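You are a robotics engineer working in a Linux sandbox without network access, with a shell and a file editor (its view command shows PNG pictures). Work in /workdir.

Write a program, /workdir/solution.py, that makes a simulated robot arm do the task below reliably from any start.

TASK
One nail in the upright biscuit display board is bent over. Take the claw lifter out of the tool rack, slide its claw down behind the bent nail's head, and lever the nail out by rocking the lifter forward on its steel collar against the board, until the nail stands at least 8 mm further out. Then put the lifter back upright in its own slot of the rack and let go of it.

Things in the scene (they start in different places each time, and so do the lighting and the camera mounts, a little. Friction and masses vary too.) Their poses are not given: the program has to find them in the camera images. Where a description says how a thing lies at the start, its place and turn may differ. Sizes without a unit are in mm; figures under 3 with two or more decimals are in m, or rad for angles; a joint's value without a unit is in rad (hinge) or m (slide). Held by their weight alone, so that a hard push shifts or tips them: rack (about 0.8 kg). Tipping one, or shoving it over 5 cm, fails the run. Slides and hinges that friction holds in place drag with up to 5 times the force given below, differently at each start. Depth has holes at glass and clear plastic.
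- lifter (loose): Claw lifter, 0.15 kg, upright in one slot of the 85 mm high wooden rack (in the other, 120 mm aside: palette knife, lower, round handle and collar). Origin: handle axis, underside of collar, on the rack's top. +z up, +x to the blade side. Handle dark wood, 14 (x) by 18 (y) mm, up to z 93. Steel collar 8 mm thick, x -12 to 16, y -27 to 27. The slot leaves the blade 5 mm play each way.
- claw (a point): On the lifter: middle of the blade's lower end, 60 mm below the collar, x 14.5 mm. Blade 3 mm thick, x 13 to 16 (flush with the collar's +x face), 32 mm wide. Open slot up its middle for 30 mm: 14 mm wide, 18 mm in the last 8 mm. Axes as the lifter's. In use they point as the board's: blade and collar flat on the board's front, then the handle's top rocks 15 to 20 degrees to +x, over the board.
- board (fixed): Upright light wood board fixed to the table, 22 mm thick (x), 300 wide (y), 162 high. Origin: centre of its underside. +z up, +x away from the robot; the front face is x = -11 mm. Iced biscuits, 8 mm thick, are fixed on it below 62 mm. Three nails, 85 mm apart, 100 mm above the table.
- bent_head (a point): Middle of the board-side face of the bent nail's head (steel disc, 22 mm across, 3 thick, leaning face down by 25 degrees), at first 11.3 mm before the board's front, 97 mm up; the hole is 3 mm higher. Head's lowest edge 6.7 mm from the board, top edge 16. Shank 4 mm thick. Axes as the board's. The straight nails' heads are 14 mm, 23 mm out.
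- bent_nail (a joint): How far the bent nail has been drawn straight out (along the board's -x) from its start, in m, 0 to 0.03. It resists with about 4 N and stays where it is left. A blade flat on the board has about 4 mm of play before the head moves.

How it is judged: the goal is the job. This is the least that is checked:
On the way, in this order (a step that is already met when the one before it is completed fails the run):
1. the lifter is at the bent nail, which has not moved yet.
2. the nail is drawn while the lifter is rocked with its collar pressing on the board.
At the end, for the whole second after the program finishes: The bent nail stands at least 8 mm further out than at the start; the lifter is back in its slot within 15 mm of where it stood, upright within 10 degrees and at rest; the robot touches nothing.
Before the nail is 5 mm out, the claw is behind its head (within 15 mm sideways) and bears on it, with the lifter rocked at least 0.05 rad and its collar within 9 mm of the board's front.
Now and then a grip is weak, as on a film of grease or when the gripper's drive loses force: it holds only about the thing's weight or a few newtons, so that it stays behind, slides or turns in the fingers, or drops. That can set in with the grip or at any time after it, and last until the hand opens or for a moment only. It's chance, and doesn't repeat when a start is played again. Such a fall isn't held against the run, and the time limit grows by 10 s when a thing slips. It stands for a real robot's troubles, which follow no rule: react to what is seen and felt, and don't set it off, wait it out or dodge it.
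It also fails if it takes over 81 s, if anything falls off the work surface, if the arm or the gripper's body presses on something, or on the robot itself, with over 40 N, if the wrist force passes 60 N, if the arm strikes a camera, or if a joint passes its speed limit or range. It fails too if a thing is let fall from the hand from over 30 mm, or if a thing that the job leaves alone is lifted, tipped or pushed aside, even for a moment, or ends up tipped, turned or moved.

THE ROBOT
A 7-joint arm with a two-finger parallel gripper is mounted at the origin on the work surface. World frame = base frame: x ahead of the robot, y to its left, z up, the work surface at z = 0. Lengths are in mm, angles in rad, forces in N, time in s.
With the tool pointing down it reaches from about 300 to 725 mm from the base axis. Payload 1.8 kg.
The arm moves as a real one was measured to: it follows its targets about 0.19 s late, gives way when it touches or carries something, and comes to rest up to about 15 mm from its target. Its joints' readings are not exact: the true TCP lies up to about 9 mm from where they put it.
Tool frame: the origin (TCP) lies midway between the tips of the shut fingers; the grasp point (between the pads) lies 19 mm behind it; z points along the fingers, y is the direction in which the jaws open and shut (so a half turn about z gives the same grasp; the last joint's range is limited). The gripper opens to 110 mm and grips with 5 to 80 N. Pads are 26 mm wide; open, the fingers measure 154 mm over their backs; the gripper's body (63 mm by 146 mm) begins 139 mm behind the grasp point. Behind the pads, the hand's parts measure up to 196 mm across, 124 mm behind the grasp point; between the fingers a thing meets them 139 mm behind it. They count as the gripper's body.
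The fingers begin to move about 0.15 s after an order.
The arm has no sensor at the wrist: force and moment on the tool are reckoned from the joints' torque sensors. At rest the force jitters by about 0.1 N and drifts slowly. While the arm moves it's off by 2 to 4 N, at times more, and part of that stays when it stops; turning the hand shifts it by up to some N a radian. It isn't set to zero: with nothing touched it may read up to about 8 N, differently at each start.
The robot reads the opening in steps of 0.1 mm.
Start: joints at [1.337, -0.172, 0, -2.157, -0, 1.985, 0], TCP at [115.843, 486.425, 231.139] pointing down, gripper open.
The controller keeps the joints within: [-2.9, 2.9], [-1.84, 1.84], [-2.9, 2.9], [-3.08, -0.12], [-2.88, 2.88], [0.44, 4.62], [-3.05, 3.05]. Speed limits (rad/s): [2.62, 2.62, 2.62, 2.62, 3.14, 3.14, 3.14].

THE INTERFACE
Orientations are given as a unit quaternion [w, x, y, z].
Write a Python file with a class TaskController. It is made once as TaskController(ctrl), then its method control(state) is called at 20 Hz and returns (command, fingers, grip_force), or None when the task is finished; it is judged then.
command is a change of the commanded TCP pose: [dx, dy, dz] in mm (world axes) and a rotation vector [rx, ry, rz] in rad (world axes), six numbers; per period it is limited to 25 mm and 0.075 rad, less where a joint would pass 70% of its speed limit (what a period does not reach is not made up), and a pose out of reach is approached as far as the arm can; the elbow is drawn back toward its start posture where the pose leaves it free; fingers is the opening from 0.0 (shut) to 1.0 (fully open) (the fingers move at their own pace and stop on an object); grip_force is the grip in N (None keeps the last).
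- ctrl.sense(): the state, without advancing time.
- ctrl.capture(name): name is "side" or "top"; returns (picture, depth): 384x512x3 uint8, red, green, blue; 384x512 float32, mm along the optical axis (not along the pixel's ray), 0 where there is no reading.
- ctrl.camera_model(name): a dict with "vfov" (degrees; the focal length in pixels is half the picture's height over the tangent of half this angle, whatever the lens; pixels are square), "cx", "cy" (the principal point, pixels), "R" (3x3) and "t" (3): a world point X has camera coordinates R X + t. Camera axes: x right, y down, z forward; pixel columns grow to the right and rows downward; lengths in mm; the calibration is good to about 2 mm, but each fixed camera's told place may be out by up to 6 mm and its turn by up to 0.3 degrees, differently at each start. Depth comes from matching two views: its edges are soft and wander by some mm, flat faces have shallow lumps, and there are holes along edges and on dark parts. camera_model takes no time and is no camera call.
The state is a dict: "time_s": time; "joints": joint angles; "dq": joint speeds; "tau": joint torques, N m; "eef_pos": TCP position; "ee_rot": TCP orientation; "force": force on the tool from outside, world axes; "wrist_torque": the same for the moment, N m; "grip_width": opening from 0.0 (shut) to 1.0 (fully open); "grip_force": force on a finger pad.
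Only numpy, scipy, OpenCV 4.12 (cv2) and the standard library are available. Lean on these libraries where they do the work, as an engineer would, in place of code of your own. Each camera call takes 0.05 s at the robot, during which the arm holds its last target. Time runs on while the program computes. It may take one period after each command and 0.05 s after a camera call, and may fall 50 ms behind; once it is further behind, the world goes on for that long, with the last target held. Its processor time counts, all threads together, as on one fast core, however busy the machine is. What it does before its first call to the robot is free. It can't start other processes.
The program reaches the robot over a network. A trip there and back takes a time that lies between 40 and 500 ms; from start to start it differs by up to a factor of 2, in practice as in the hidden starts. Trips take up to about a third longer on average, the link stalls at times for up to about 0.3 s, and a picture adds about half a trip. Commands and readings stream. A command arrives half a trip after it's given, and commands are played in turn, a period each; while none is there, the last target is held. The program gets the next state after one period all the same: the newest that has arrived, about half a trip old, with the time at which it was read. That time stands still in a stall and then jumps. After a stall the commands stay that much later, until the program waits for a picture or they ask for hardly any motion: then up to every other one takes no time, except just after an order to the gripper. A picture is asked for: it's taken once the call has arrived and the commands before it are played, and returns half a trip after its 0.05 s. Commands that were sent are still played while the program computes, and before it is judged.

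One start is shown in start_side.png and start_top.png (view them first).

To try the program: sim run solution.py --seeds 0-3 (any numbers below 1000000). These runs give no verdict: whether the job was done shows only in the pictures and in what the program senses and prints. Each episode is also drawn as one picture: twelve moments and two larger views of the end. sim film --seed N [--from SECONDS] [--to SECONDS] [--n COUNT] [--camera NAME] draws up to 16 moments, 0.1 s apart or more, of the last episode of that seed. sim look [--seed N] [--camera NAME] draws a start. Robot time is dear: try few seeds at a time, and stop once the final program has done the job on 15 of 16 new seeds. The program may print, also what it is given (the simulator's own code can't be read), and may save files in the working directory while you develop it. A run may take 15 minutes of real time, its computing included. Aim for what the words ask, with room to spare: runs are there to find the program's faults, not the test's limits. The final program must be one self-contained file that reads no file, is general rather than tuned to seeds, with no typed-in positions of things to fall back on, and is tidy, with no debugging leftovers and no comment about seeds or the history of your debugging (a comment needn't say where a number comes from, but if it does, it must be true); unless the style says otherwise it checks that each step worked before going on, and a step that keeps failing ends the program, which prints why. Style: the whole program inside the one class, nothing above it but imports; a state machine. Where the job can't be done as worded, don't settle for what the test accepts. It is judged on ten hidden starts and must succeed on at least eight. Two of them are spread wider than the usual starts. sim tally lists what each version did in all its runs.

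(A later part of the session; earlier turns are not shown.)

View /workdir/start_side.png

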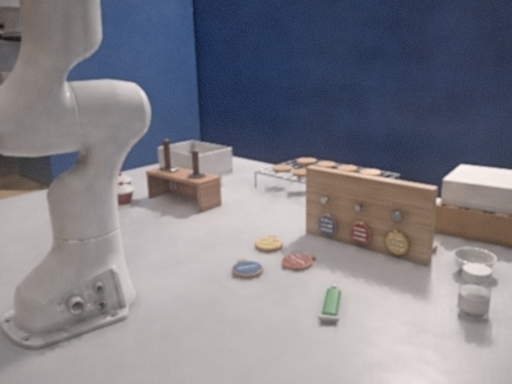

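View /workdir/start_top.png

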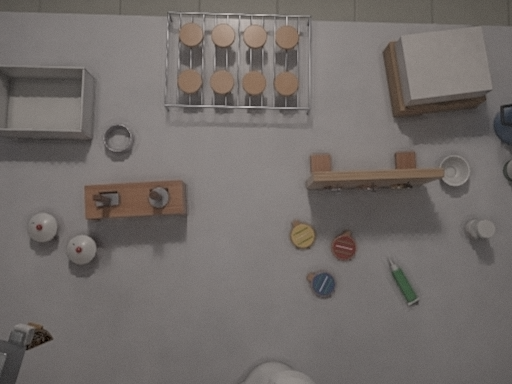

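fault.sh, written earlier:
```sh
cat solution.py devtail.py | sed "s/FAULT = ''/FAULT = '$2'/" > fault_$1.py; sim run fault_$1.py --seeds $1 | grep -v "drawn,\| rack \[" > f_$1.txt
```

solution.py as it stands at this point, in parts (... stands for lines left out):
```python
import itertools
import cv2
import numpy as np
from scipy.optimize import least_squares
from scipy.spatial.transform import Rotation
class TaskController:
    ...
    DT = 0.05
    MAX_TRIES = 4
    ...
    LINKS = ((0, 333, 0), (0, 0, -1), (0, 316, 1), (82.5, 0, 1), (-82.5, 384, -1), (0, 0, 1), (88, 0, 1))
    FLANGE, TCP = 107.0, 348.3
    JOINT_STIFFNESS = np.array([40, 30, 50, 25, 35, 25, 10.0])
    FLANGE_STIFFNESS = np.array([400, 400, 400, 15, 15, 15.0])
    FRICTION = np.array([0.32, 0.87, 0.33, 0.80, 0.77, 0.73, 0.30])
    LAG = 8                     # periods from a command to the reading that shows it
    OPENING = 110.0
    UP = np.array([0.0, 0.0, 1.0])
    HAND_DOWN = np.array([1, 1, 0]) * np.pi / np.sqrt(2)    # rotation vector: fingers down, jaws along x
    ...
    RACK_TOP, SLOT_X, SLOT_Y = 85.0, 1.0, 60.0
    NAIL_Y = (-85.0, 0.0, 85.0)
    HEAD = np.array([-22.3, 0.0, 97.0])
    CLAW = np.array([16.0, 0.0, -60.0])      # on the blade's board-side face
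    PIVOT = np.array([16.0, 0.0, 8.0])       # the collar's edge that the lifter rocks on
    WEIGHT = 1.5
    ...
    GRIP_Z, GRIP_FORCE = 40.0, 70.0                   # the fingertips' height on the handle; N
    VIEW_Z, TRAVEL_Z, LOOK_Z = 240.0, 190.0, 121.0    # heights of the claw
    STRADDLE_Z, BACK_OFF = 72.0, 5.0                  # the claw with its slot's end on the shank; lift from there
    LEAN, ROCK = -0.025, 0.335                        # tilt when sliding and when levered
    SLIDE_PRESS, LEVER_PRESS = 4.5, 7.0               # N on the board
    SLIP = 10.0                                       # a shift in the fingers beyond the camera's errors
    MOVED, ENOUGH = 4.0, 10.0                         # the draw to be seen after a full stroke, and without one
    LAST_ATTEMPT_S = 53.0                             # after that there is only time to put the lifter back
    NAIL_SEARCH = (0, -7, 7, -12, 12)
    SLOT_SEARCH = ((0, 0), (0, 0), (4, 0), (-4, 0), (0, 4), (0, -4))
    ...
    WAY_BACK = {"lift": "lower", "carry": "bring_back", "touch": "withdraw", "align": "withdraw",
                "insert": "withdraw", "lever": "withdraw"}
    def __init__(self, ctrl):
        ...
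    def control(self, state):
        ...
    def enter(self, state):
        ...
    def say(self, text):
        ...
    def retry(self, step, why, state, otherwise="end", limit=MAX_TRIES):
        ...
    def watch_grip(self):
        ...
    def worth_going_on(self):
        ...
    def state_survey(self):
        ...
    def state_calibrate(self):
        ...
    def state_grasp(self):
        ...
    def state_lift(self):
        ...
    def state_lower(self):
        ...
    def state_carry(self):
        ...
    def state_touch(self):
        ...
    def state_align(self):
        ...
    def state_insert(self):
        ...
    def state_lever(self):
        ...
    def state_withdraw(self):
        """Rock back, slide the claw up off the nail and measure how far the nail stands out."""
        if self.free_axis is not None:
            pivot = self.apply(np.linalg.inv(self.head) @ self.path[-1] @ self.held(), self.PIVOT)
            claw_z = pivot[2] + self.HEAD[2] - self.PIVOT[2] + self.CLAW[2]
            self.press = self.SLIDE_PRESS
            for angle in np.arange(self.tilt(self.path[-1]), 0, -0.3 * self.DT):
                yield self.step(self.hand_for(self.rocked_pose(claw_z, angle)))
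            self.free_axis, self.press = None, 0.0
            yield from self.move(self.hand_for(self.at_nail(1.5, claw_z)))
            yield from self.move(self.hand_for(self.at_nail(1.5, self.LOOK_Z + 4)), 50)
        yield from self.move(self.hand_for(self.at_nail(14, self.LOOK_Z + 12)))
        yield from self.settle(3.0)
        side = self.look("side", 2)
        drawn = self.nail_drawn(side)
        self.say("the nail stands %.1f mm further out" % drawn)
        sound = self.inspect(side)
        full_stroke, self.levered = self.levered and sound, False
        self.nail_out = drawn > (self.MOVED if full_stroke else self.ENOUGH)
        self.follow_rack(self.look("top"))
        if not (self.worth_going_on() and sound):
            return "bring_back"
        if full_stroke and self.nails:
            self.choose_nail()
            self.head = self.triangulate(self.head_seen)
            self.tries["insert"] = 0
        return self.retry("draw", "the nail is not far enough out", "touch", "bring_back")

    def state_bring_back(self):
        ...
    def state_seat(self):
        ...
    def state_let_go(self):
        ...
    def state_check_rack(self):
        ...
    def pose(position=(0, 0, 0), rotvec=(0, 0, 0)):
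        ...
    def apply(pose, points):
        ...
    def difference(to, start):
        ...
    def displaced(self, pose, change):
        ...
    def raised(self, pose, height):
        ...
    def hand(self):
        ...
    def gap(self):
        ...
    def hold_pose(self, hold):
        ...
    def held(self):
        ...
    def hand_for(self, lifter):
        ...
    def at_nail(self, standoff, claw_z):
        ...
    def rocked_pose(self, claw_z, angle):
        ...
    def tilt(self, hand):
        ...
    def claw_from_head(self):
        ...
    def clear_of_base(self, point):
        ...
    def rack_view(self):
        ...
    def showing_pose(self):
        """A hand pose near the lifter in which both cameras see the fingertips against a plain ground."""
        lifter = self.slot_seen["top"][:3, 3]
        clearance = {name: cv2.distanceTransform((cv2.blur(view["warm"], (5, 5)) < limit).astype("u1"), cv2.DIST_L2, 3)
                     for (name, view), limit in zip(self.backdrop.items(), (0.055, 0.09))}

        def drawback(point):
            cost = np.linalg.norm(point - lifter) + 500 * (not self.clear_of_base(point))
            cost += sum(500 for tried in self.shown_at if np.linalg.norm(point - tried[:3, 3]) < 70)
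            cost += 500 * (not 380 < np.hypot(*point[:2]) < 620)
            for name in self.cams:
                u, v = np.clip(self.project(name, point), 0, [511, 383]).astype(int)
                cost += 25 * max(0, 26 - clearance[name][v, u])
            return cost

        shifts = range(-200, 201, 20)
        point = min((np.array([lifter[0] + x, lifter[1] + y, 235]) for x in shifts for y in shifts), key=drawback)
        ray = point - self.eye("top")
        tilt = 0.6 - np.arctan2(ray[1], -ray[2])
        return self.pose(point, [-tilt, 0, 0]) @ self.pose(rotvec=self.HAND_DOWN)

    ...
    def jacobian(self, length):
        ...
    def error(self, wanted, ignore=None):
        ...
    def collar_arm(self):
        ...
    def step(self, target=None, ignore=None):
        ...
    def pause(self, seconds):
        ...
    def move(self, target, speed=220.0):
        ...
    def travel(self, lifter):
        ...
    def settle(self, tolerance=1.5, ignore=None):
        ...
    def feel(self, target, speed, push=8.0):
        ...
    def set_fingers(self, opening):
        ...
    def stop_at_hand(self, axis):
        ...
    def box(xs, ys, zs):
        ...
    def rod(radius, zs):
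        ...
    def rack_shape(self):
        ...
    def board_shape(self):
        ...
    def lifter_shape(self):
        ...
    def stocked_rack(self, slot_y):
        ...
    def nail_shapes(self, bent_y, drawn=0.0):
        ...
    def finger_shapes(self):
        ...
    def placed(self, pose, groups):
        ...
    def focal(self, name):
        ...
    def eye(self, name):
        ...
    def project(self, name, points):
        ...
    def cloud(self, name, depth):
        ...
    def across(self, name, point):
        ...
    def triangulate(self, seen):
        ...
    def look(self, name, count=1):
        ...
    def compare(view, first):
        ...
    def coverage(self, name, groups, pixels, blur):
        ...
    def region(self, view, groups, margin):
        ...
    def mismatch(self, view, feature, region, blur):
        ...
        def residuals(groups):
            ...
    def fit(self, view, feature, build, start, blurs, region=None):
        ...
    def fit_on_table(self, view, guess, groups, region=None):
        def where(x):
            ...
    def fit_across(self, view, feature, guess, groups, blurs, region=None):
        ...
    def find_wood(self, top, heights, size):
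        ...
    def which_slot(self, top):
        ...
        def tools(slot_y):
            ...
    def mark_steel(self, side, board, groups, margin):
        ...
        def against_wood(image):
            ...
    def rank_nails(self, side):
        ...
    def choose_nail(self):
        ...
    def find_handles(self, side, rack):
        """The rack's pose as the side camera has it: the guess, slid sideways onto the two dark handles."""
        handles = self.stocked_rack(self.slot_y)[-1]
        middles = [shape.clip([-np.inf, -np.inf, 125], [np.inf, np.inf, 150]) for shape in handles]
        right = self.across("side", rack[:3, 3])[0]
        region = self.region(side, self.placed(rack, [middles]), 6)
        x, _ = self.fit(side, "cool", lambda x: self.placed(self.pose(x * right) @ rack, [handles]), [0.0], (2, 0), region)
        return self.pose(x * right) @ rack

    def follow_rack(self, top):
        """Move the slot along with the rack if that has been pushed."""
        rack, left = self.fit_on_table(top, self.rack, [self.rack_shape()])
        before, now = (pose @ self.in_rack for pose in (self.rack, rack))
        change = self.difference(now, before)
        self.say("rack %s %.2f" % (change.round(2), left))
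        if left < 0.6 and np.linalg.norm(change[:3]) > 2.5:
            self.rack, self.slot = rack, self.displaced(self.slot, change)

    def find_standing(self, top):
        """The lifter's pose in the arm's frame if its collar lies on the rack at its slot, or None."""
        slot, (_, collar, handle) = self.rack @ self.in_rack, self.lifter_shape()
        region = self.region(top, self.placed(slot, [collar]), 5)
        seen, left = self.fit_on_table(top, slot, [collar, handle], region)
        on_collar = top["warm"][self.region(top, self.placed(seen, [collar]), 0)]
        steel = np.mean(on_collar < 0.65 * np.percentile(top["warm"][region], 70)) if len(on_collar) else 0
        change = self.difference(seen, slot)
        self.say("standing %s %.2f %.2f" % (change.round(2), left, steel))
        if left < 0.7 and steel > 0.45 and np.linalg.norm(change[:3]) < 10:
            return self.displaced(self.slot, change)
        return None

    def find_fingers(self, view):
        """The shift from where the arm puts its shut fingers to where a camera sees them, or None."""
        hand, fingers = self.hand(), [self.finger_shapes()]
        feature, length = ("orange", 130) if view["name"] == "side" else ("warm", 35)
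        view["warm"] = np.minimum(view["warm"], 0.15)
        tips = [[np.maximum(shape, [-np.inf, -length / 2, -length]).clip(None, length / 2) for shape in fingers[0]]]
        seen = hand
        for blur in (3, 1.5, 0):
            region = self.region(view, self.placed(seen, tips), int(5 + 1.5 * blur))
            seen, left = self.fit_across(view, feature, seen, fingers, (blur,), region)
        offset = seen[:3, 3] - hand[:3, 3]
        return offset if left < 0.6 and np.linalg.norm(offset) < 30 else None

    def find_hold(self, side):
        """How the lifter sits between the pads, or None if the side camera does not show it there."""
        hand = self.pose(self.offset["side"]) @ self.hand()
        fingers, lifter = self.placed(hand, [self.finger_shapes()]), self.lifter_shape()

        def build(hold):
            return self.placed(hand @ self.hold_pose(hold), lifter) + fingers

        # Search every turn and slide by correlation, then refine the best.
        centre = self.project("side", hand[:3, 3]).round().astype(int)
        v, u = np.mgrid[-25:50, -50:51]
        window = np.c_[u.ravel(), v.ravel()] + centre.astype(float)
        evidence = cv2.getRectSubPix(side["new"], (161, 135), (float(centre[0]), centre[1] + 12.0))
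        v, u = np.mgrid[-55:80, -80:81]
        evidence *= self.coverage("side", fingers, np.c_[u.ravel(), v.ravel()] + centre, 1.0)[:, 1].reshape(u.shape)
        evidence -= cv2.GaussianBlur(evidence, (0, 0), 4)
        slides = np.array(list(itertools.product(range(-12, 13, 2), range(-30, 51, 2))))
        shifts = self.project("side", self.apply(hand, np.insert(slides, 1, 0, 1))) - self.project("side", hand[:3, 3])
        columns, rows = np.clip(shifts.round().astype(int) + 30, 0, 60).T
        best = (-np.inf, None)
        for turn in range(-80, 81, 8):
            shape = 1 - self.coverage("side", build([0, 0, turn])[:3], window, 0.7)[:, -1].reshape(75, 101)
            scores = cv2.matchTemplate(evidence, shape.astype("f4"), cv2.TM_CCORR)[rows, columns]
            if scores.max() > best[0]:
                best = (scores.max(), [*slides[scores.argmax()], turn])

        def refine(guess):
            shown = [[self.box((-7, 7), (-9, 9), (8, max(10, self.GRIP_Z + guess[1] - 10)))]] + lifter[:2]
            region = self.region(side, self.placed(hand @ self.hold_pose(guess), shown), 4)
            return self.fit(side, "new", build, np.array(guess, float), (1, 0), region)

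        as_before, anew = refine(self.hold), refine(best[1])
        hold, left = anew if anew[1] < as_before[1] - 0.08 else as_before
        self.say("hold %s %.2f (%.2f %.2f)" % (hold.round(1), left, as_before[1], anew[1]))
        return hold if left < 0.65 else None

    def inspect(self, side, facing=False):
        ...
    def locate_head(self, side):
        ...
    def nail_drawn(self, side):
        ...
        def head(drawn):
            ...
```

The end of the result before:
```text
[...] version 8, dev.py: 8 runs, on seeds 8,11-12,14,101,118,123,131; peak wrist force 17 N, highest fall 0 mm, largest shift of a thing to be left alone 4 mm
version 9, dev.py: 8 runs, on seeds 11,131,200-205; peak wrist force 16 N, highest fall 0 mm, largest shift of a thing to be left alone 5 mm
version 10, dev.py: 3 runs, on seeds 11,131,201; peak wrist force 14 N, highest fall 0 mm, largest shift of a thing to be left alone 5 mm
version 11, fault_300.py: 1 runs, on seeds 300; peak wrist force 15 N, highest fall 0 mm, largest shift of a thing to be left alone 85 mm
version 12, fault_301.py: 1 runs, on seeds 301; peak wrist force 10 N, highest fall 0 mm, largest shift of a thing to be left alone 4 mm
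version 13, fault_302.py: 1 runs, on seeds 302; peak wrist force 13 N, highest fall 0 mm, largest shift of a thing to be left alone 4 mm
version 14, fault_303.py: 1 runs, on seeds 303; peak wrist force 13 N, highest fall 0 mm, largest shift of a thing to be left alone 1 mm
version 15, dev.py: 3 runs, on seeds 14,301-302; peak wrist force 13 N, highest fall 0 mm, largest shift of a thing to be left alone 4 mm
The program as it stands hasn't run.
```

```bash
cd /workdir && sed -n 895,960p solution.py; wc solution.py; awk 'length>120{print NR": "length}' solution.py
```

```text
        region = self.region(side, self.placed(guess, shape[:2]), 5)
        seen = self.fit_across(side, "new", guess, shape, (1, 0), region)[0]
        eye = self.apply(np.linalg.inv(rough), self.eye("side") - (seen - lifter)[:3, 3])
        ray = (self.head_seen["side"][:3, 3] - self.eye("side")) @ rough[:3, :3]
        depth = self.apply(np.linalg.inv(rough) @ lifter, self.CLAW)[0] + 11 + self.HEAD[0]
        _, aside, above = eye + ray * (depth - eye[0]) / ray[0]
        weight = 1 / (1 + (np.linalg.norm(ray[:2]) / ray[0]) ** 4 / 16)
        return rough @ self.pose([depth, weight * aside, 0.6 * above])

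    def nail_drawn(self, side):
        """How much further out the bent nail's head is than in the first view."""
        def head(drawn):
            return [self.nail_shapes(self.nail_y, drawn)[1][:1]]

        trials, found = np.arange(-4, 22, 0.25), []
        for view in (self.backdrop["side"], side):
            region = self.mark_steel(view, self.board_side, head(0) + head(10) + head(20), 3)
            steel, pixels = view["steel"][region], np.transpose(region[::-1]).astype(float)
            shares = np.array([self.coverage("side", self.placed(self.board_side, head(drawn)), pixels, 1.2)[:, 0]
                               for drawn in trials])
            found.append(trials[np.argmax(shares @ steel / (np.linalg.norm(shares, axis=1) + 0.1))])
        return found[1] - found[0]
  916  5398 48036 solution.py
798: 123
```

```bash
cd /workdir && cp solution.py pre_tidy.py && cat > e9.py <<'EOF'
exec(open('ed.py').read())
R('''        self.say("rack %s %.2f" % (change.round(2), left))\n''','')
R('''        self.say("standing %s %.2f %.2f" % (change.round(2), left, steel))\n''','')
R('''        self.say("hold %s %.2f (%.2f %.2f)" % (hold.round(1), left, as_before[1], anew[1]))\n''','')
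R('"the nail stands %.1f mm further out" % drawn','"the side camera sees the nail %.1f mm further out" % drawn')
R('''        clearance = {name: cv2.distanceTransform((cv2.blur(view["warm"], (5, 5)) < limit).astype("u1"), cv2.DIST_L2, 3)
                     for (name, view), limit in zip(self.backdrop.items(), (0.055, 0.09))}
''','''        clearance = {}      # pixels to the nearest thing coloured like the fingers
        for name, limit in (("top", 0.055), ("side", 0.09)):
            plain = cv2.blur(self.backdrop[name]["warm"], (5, 5)) < limit
            clearance[name] = cv2.distanceTransform(plain.astype("u1"), cv2.DIST_L2, 3)
''')
R('''        feature, length = ("orange", 130) if view["name"] == "side" else ("warm", 35)
        view["warm"] = np.minimum(view["warm"], 0.15)
        tips = [[np.maximum(shape, [-np.inf, -length / 2, -length]).clip(None, length / 2) for shape in fingers[0]]]
''','''        feature, length = ("orange", 130) if view["name"] == "side" else ("warm", 35)
        view = dict(view, warm=np.minimum(view["warm"], 0.15))
        tips = [[shape.clip([-np.inf, -length / 2, -length], length / 2) for shape in fingers[0]]]
''')
R('''        x, _ = self.fit(side, "cool", lambda x: self.placed(self.pose(x * right) @ rack, [handles]), [0.0], (2, 0), region)
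        return self.pose(x * right) @ rack
''','''
        def slid(x):
            return self.pose(x * right) @ rack

        return slid(self.fit(side, "cool", lambda x: self.placed(slid(x), [handles]), [0.0], (2, 0), region)[0])
''')
save()
EOF
python3 e9.py && python3 -m pyflakes solution.py; awk 'length>120{print NR": "length}' solution.py; sh fault.sh 300 stay; cat f_300.txt
```

```text
seed 300: ran (53.79 s, 0.9 s of it while the program computed)
  peaks (forces smoothed over 0.04 s; joint_speed as a share of its limit): {'wrist_N': 12.58, 'joint_speed': 0.45}
  printed:
    id 3525
       FAULT 9.0167
     10.5 s  the lifter has left the fingers
       seated [ 1.3  2.6 86.7]
       inserted [ 11.7  -0.6 -27.6]
       tilt 0.331 claw [-12.   -0.9 -16. ]
     39.8 s  the side camera sees the nail 12.8 mm further out
       seated [1.  0.7 0.2]
     52.4 s  done: the nail is out and the lifter is back
    survey@0.0 calibrate@1.0 grasp@4.7 lift@9.0 let_go@10.5 check_rack@13.1 grasp@13.6 lift@18.5 carry@22.0 touch@26.7 align@28.9 insert@30.1 lever@32.6 withdraw@35.6 bring_back@40.1 seat@43.5 let_go@48.5 check_rack@51.6 end@52.4
1 run
```

```bash
cd /workdir && sim run solution.py --seeds 400-407
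```

```text
seed 400: ran (47.13 s, 0.72 s of it while the program computed)
  peaks (forces smoothed over 0.04 s; joint_speed as a share of its limit): {'wrist_N': 11.95, 'joint_speed': 0.35}
  printed:
     32.9 s  the side camera sees the nail 12.5 mm further out
     45.8 s  done: the nail is out and the lifter is back
seed 401: ran (45.26 s, 0.69 s of it while the program computed)
  peaks (forces smoothed over 0.04 s; joint_speed as a share of its limit): {'wrist_N': 11.47, 'joint_speed': 0.38}
  printed:
     29.6 s  the side camera sees the nail 12.8 mm further out
     43.9 s  done: the nail is out and the lifter is back
seed 402: ran (42.71 s, 0.71 s of it while the program computed)
  peaks (forces smoothed over 0.04 s; joint_speed as a share of its limit): {'wrist_N': 13.58, 'joint_speed': 0.42}
  printed:
     29.6 s  the side camera sees the nail 12.8 mm further out
     41.3 s  done: the nail is out and the lifter is back
seed 403: ran (47.61 s, 0.68 s of it while the program computed)
  peaks (forces smoothed over 0.04 s; joint_speed as a share of its limit): {'wrist_N': 11.43, 'joint_speed': 0.27}
  printed:
     33.0 s  the side camera sees the nail 11.5 mm further out
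     46.2 s  done: the nail is out and the lifter is back
seed 404: ran (44.63 s, 0.64 s of it while the program computed)
  peaks (forces smoothed over 0.04 s; joint_speed as a share of its limit): {'wrist_N': 14.02, 'joint_speed': 0.39}
  printed:
     31.3 s  the side camera sees the nail 13.0 mm further out
     43.3 s  done: the nail is out and the lifter is back
seed 405: ran (43.85 s, 0.67 s of it while the program computed)
  peaks (forces smoothed over 0.04 s; joint_speed as a share of its limit): {'wrist_N': 12.23, 'joint_speed': 0.39}
  printed:
     29.4 s  the side camera sees the nail 10.5 mm further out
     42.5 s  done: the nail is out and the lifter is back
seed 406: ran (46.84 s, 0.69 s of it while the program computed)
  peaks (forces smoothed over 0.04 s; joint_speed as a share of its limit): {'wrist_N': 13.57, 'joint_speed': 0.31}
  printed:
     32.0 s  the side camera sees the nail 12.5 mm further out
     45.5 s  done: the nail is out and the lifter is back
seed 407: ran (46.34 s, 0.71 s of it while the program computed)
  peaks (forces smoothed over 0.04 s; joint_speed as a share of its limit): {'wrist_N': 11.44, 'joint_speed': 0.4}
  printed:
     32.2 s  the side camera sees the nail 10.2 mm further out
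     45.0 s  done: the nail is out and the lifter is back
seed 400 drawn, picture: /workdir/pics/film_95_400.png
seed 401 drawn, picture: /workdir/pics/film_95_401.png
seed 402 drawn, picture: /workdir/pics/film_95_402.png
seed 403 drawn, picture: /workdir/pics/film_95_403.png
seed 404 drawn, picture: /workdir/pics/film_95_404.png
seed 405 drawn, picture: /workdir/pics/film_95_405.png
seed 406 drawn, picture: /workdir/pics/film_95_406.png
seed 407 drawn, picture: /workdir/pics/film_95_407.png
8 run
```

```bash
cd /workdir && sim run solution.py --seeds 408-415; sim tally | tail -3
```

View /workdir/pics/film_95_400.png

```text
seed 408: ran (43.16 s, 0.76 s of it while the program computed)
  peaks (forces smoothed over 0.04 s; joint_speed as a share of its limit): {'wrist_N': 13.19, 'joint_speed': 0.37}
  printed:
     29.6 s  the side camera sees the nail 11.5 mm further out
     41.8 s  done: the nail is out and the lifter is back
seed 409: ran (43.7 s, 0.72 s of it while the program computed)
  peaks (forces smoothed over 0.04 s; joint_speed as a share of its limit): {'wrist_N': 12.25, 'joint_speed': 0.34}
  printed:
     29.0 s  the side camera sees the nail 11.0 mm further out
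     42.3 s  done: the nail is out and the lifter is back
seed 410: ran (42.16 s, 0.74 s of it while the program computed)
  peaks (forces smoothed over 0.04 s; joint_speed as a share of its limit): {'wrist_N': 15.11, 'joint_speed': 0.37}
  printed:
     29.7 s  the side camera sees the nail 12.8 mm further out
     40.8 s  done: the nail is out and the lifter is back
seed 411: ran (62.74 s, 1.22 s of it while the program computed)
  peaks (forces smoothed over 0.04 s; joint_speed as a share of its limit): {'wrist_N': 7.95, 'joint_speed': 0.38}
  printed:
     17.0 s  the lifter has slipped 60 mm in the fingers
     20.2 s  the side camera sees the nail 0.0 mm further out
     46.4 s  the lifter has slipped 58 mm in the fingers
     49.7 s  the side camera sees the nail 0.2 mm further out
     61.4 s  stopped: no time is left for another try at the nail
seed 412: ran (42.83 s, 0.74 s of it while the program computed)
  peaks (forces smoothed over 0.04 s; joint_speed as a share of its limit): {'wrist_N': 12.1, 'joint_speed': 0.41}
  printed:
     29.2 s  the side camera sees the nail 13.2 mm further out
     41.4 s  done: the nail is out and the lifter is back
seed 413: ran (44.15 s, 0.72 s of it while the program computed)
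  peaks (forces smoothed over 0.04 s; joint_speed as a share of its limit): {'wrist_N': 12.42, 'joint_speed': 0.36}
  printed:
     30.9 s  the side camera sees the nail 10.2 mm further out
     42.8 s  done: the nail is out and the lifter is back
seed 414: ran (42.04 s, 0.71 s of it while the program computed)
  peaks (forces smoothed over 0.04 s; joint_speed as a share of its limit): {'wrist_N': 11.33, 'joint_speed': 0.42}
  printed:
     30.4 s  the side camera sees the nail 12.0 mm further out
     40.7 s  done: the nail is out and the lifter is back
seed 415: ran (44.47 s, 0.73 s of it while the program computed)
  peaks (forces smoothed over 0.04 s; joint_speed as a share of its limit): {'wrist_N': 10.53, 'joint_speed': 0.32}
  printed:
     30.6 s  the side camera sees the nail 11.5 mm further out
     43.1 s  done: the nail is out and the lifter is back
seed 408 drawn, picture: /workdir/pics/film_103_408.png
seed 409 drawn, picture: /workdir/pics/film_103_409.png
seed 410 drawn, picture: /workdir/pics/film_103_410.png
seed 411 drawn, picture: /workdir/pics/film_103_411.png
seed 412 drawn, picture: /workdir/pics/film_103_412.png
seed 413 drawn, picture: /workdir/pics/film_103_413.png
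seed 414 drawn, picture: /workdir/pics/film_103_414.png
seed 415 drawn, picture: /workdir/pics/film_103_415.png
8 run
version 15, dev.py: 3 runs, on seeds 14,301-302; peak wrist force 13 N, highest fall 0 mm, largest shift of a thing to be left alone 4 mm
version 16, fault_300.py: 1 runs, on seeds 300; peak wrist force 13 N, highest fall 0 mm, largest shift of a thing to be left alone 3 mm
version 17, solution.py as it stands: 16 runs, on seeds 400-415; peak wrist force 15 N, highest fall 0 mm, largest shift of a thing to be left alone 5 mm
```

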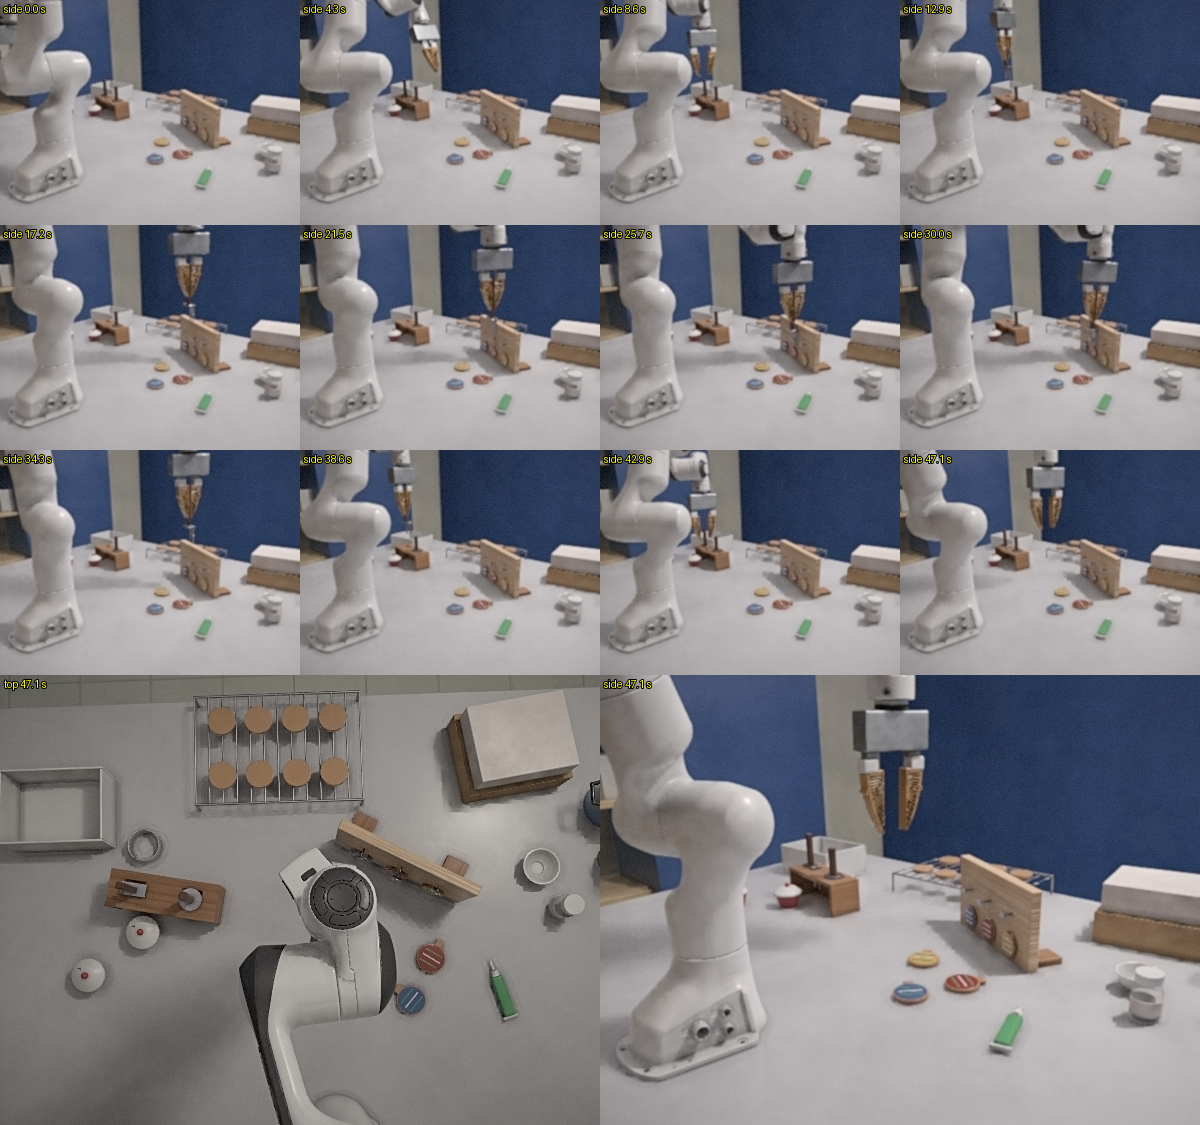

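View /workdir/pics/film_103_411.png

```bash
cd /workdir && sim film --seed 411 --from 16 --to 17.5 --n 2 --camera side; python3 - <<'EOF'
import cv2,glob,numpy as np
fs=sorted(glob.glob('pics/film_95_4*.png')+glob.glob('pics/film_103_4*.png'),key=lambda f:f[-7:])
fs=[f for f in fs if f[-7:-4].isdigit()]
t=[]
for f in fs:
    im=cv2.imread(f)[675:,600:][100:330,130:560].copy(); cv2.putText(im,f[-7:-4],(5,20),0,.7,(0,255,255),2); t.append(im)
print(len(t))
cv2.imwrite('ends.png',np.vstack([np.hstack(t[i:i+4]) for i in range(0,16,4)]))
EOF
```

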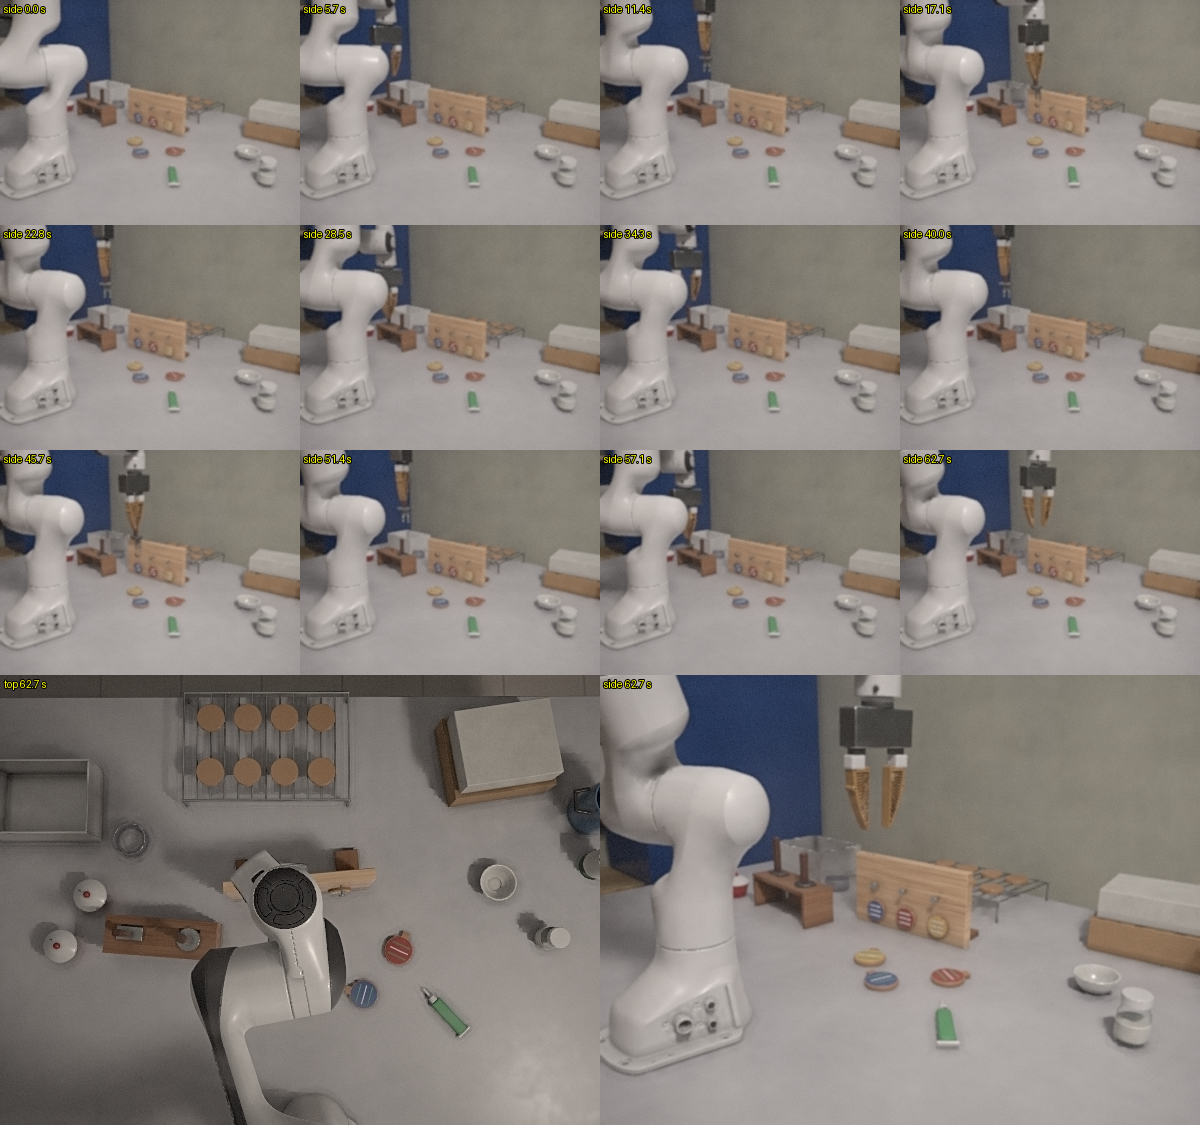

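```text
picture: /workdir/pics/part_2_411.png
16
```

View /workdir/pics/part_2_411.png

View /workdir/ends.png

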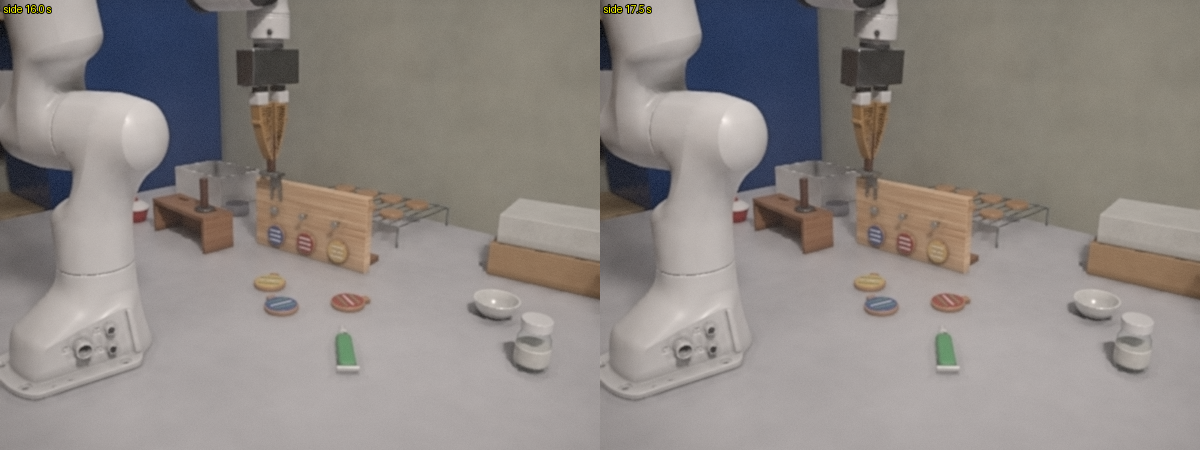

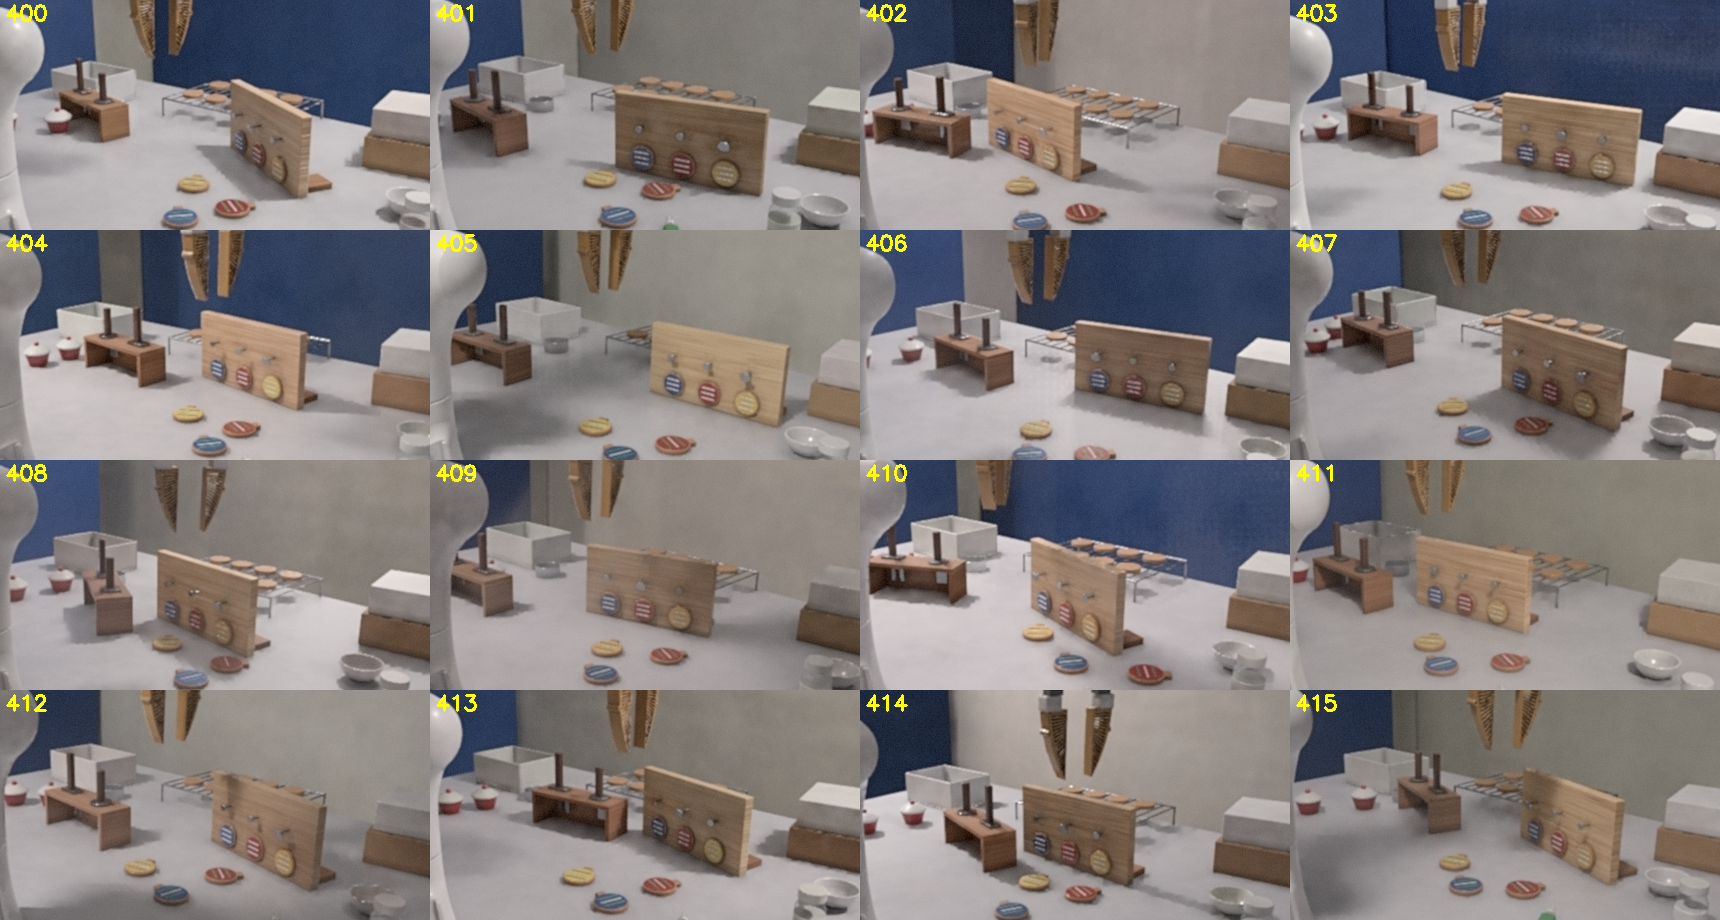

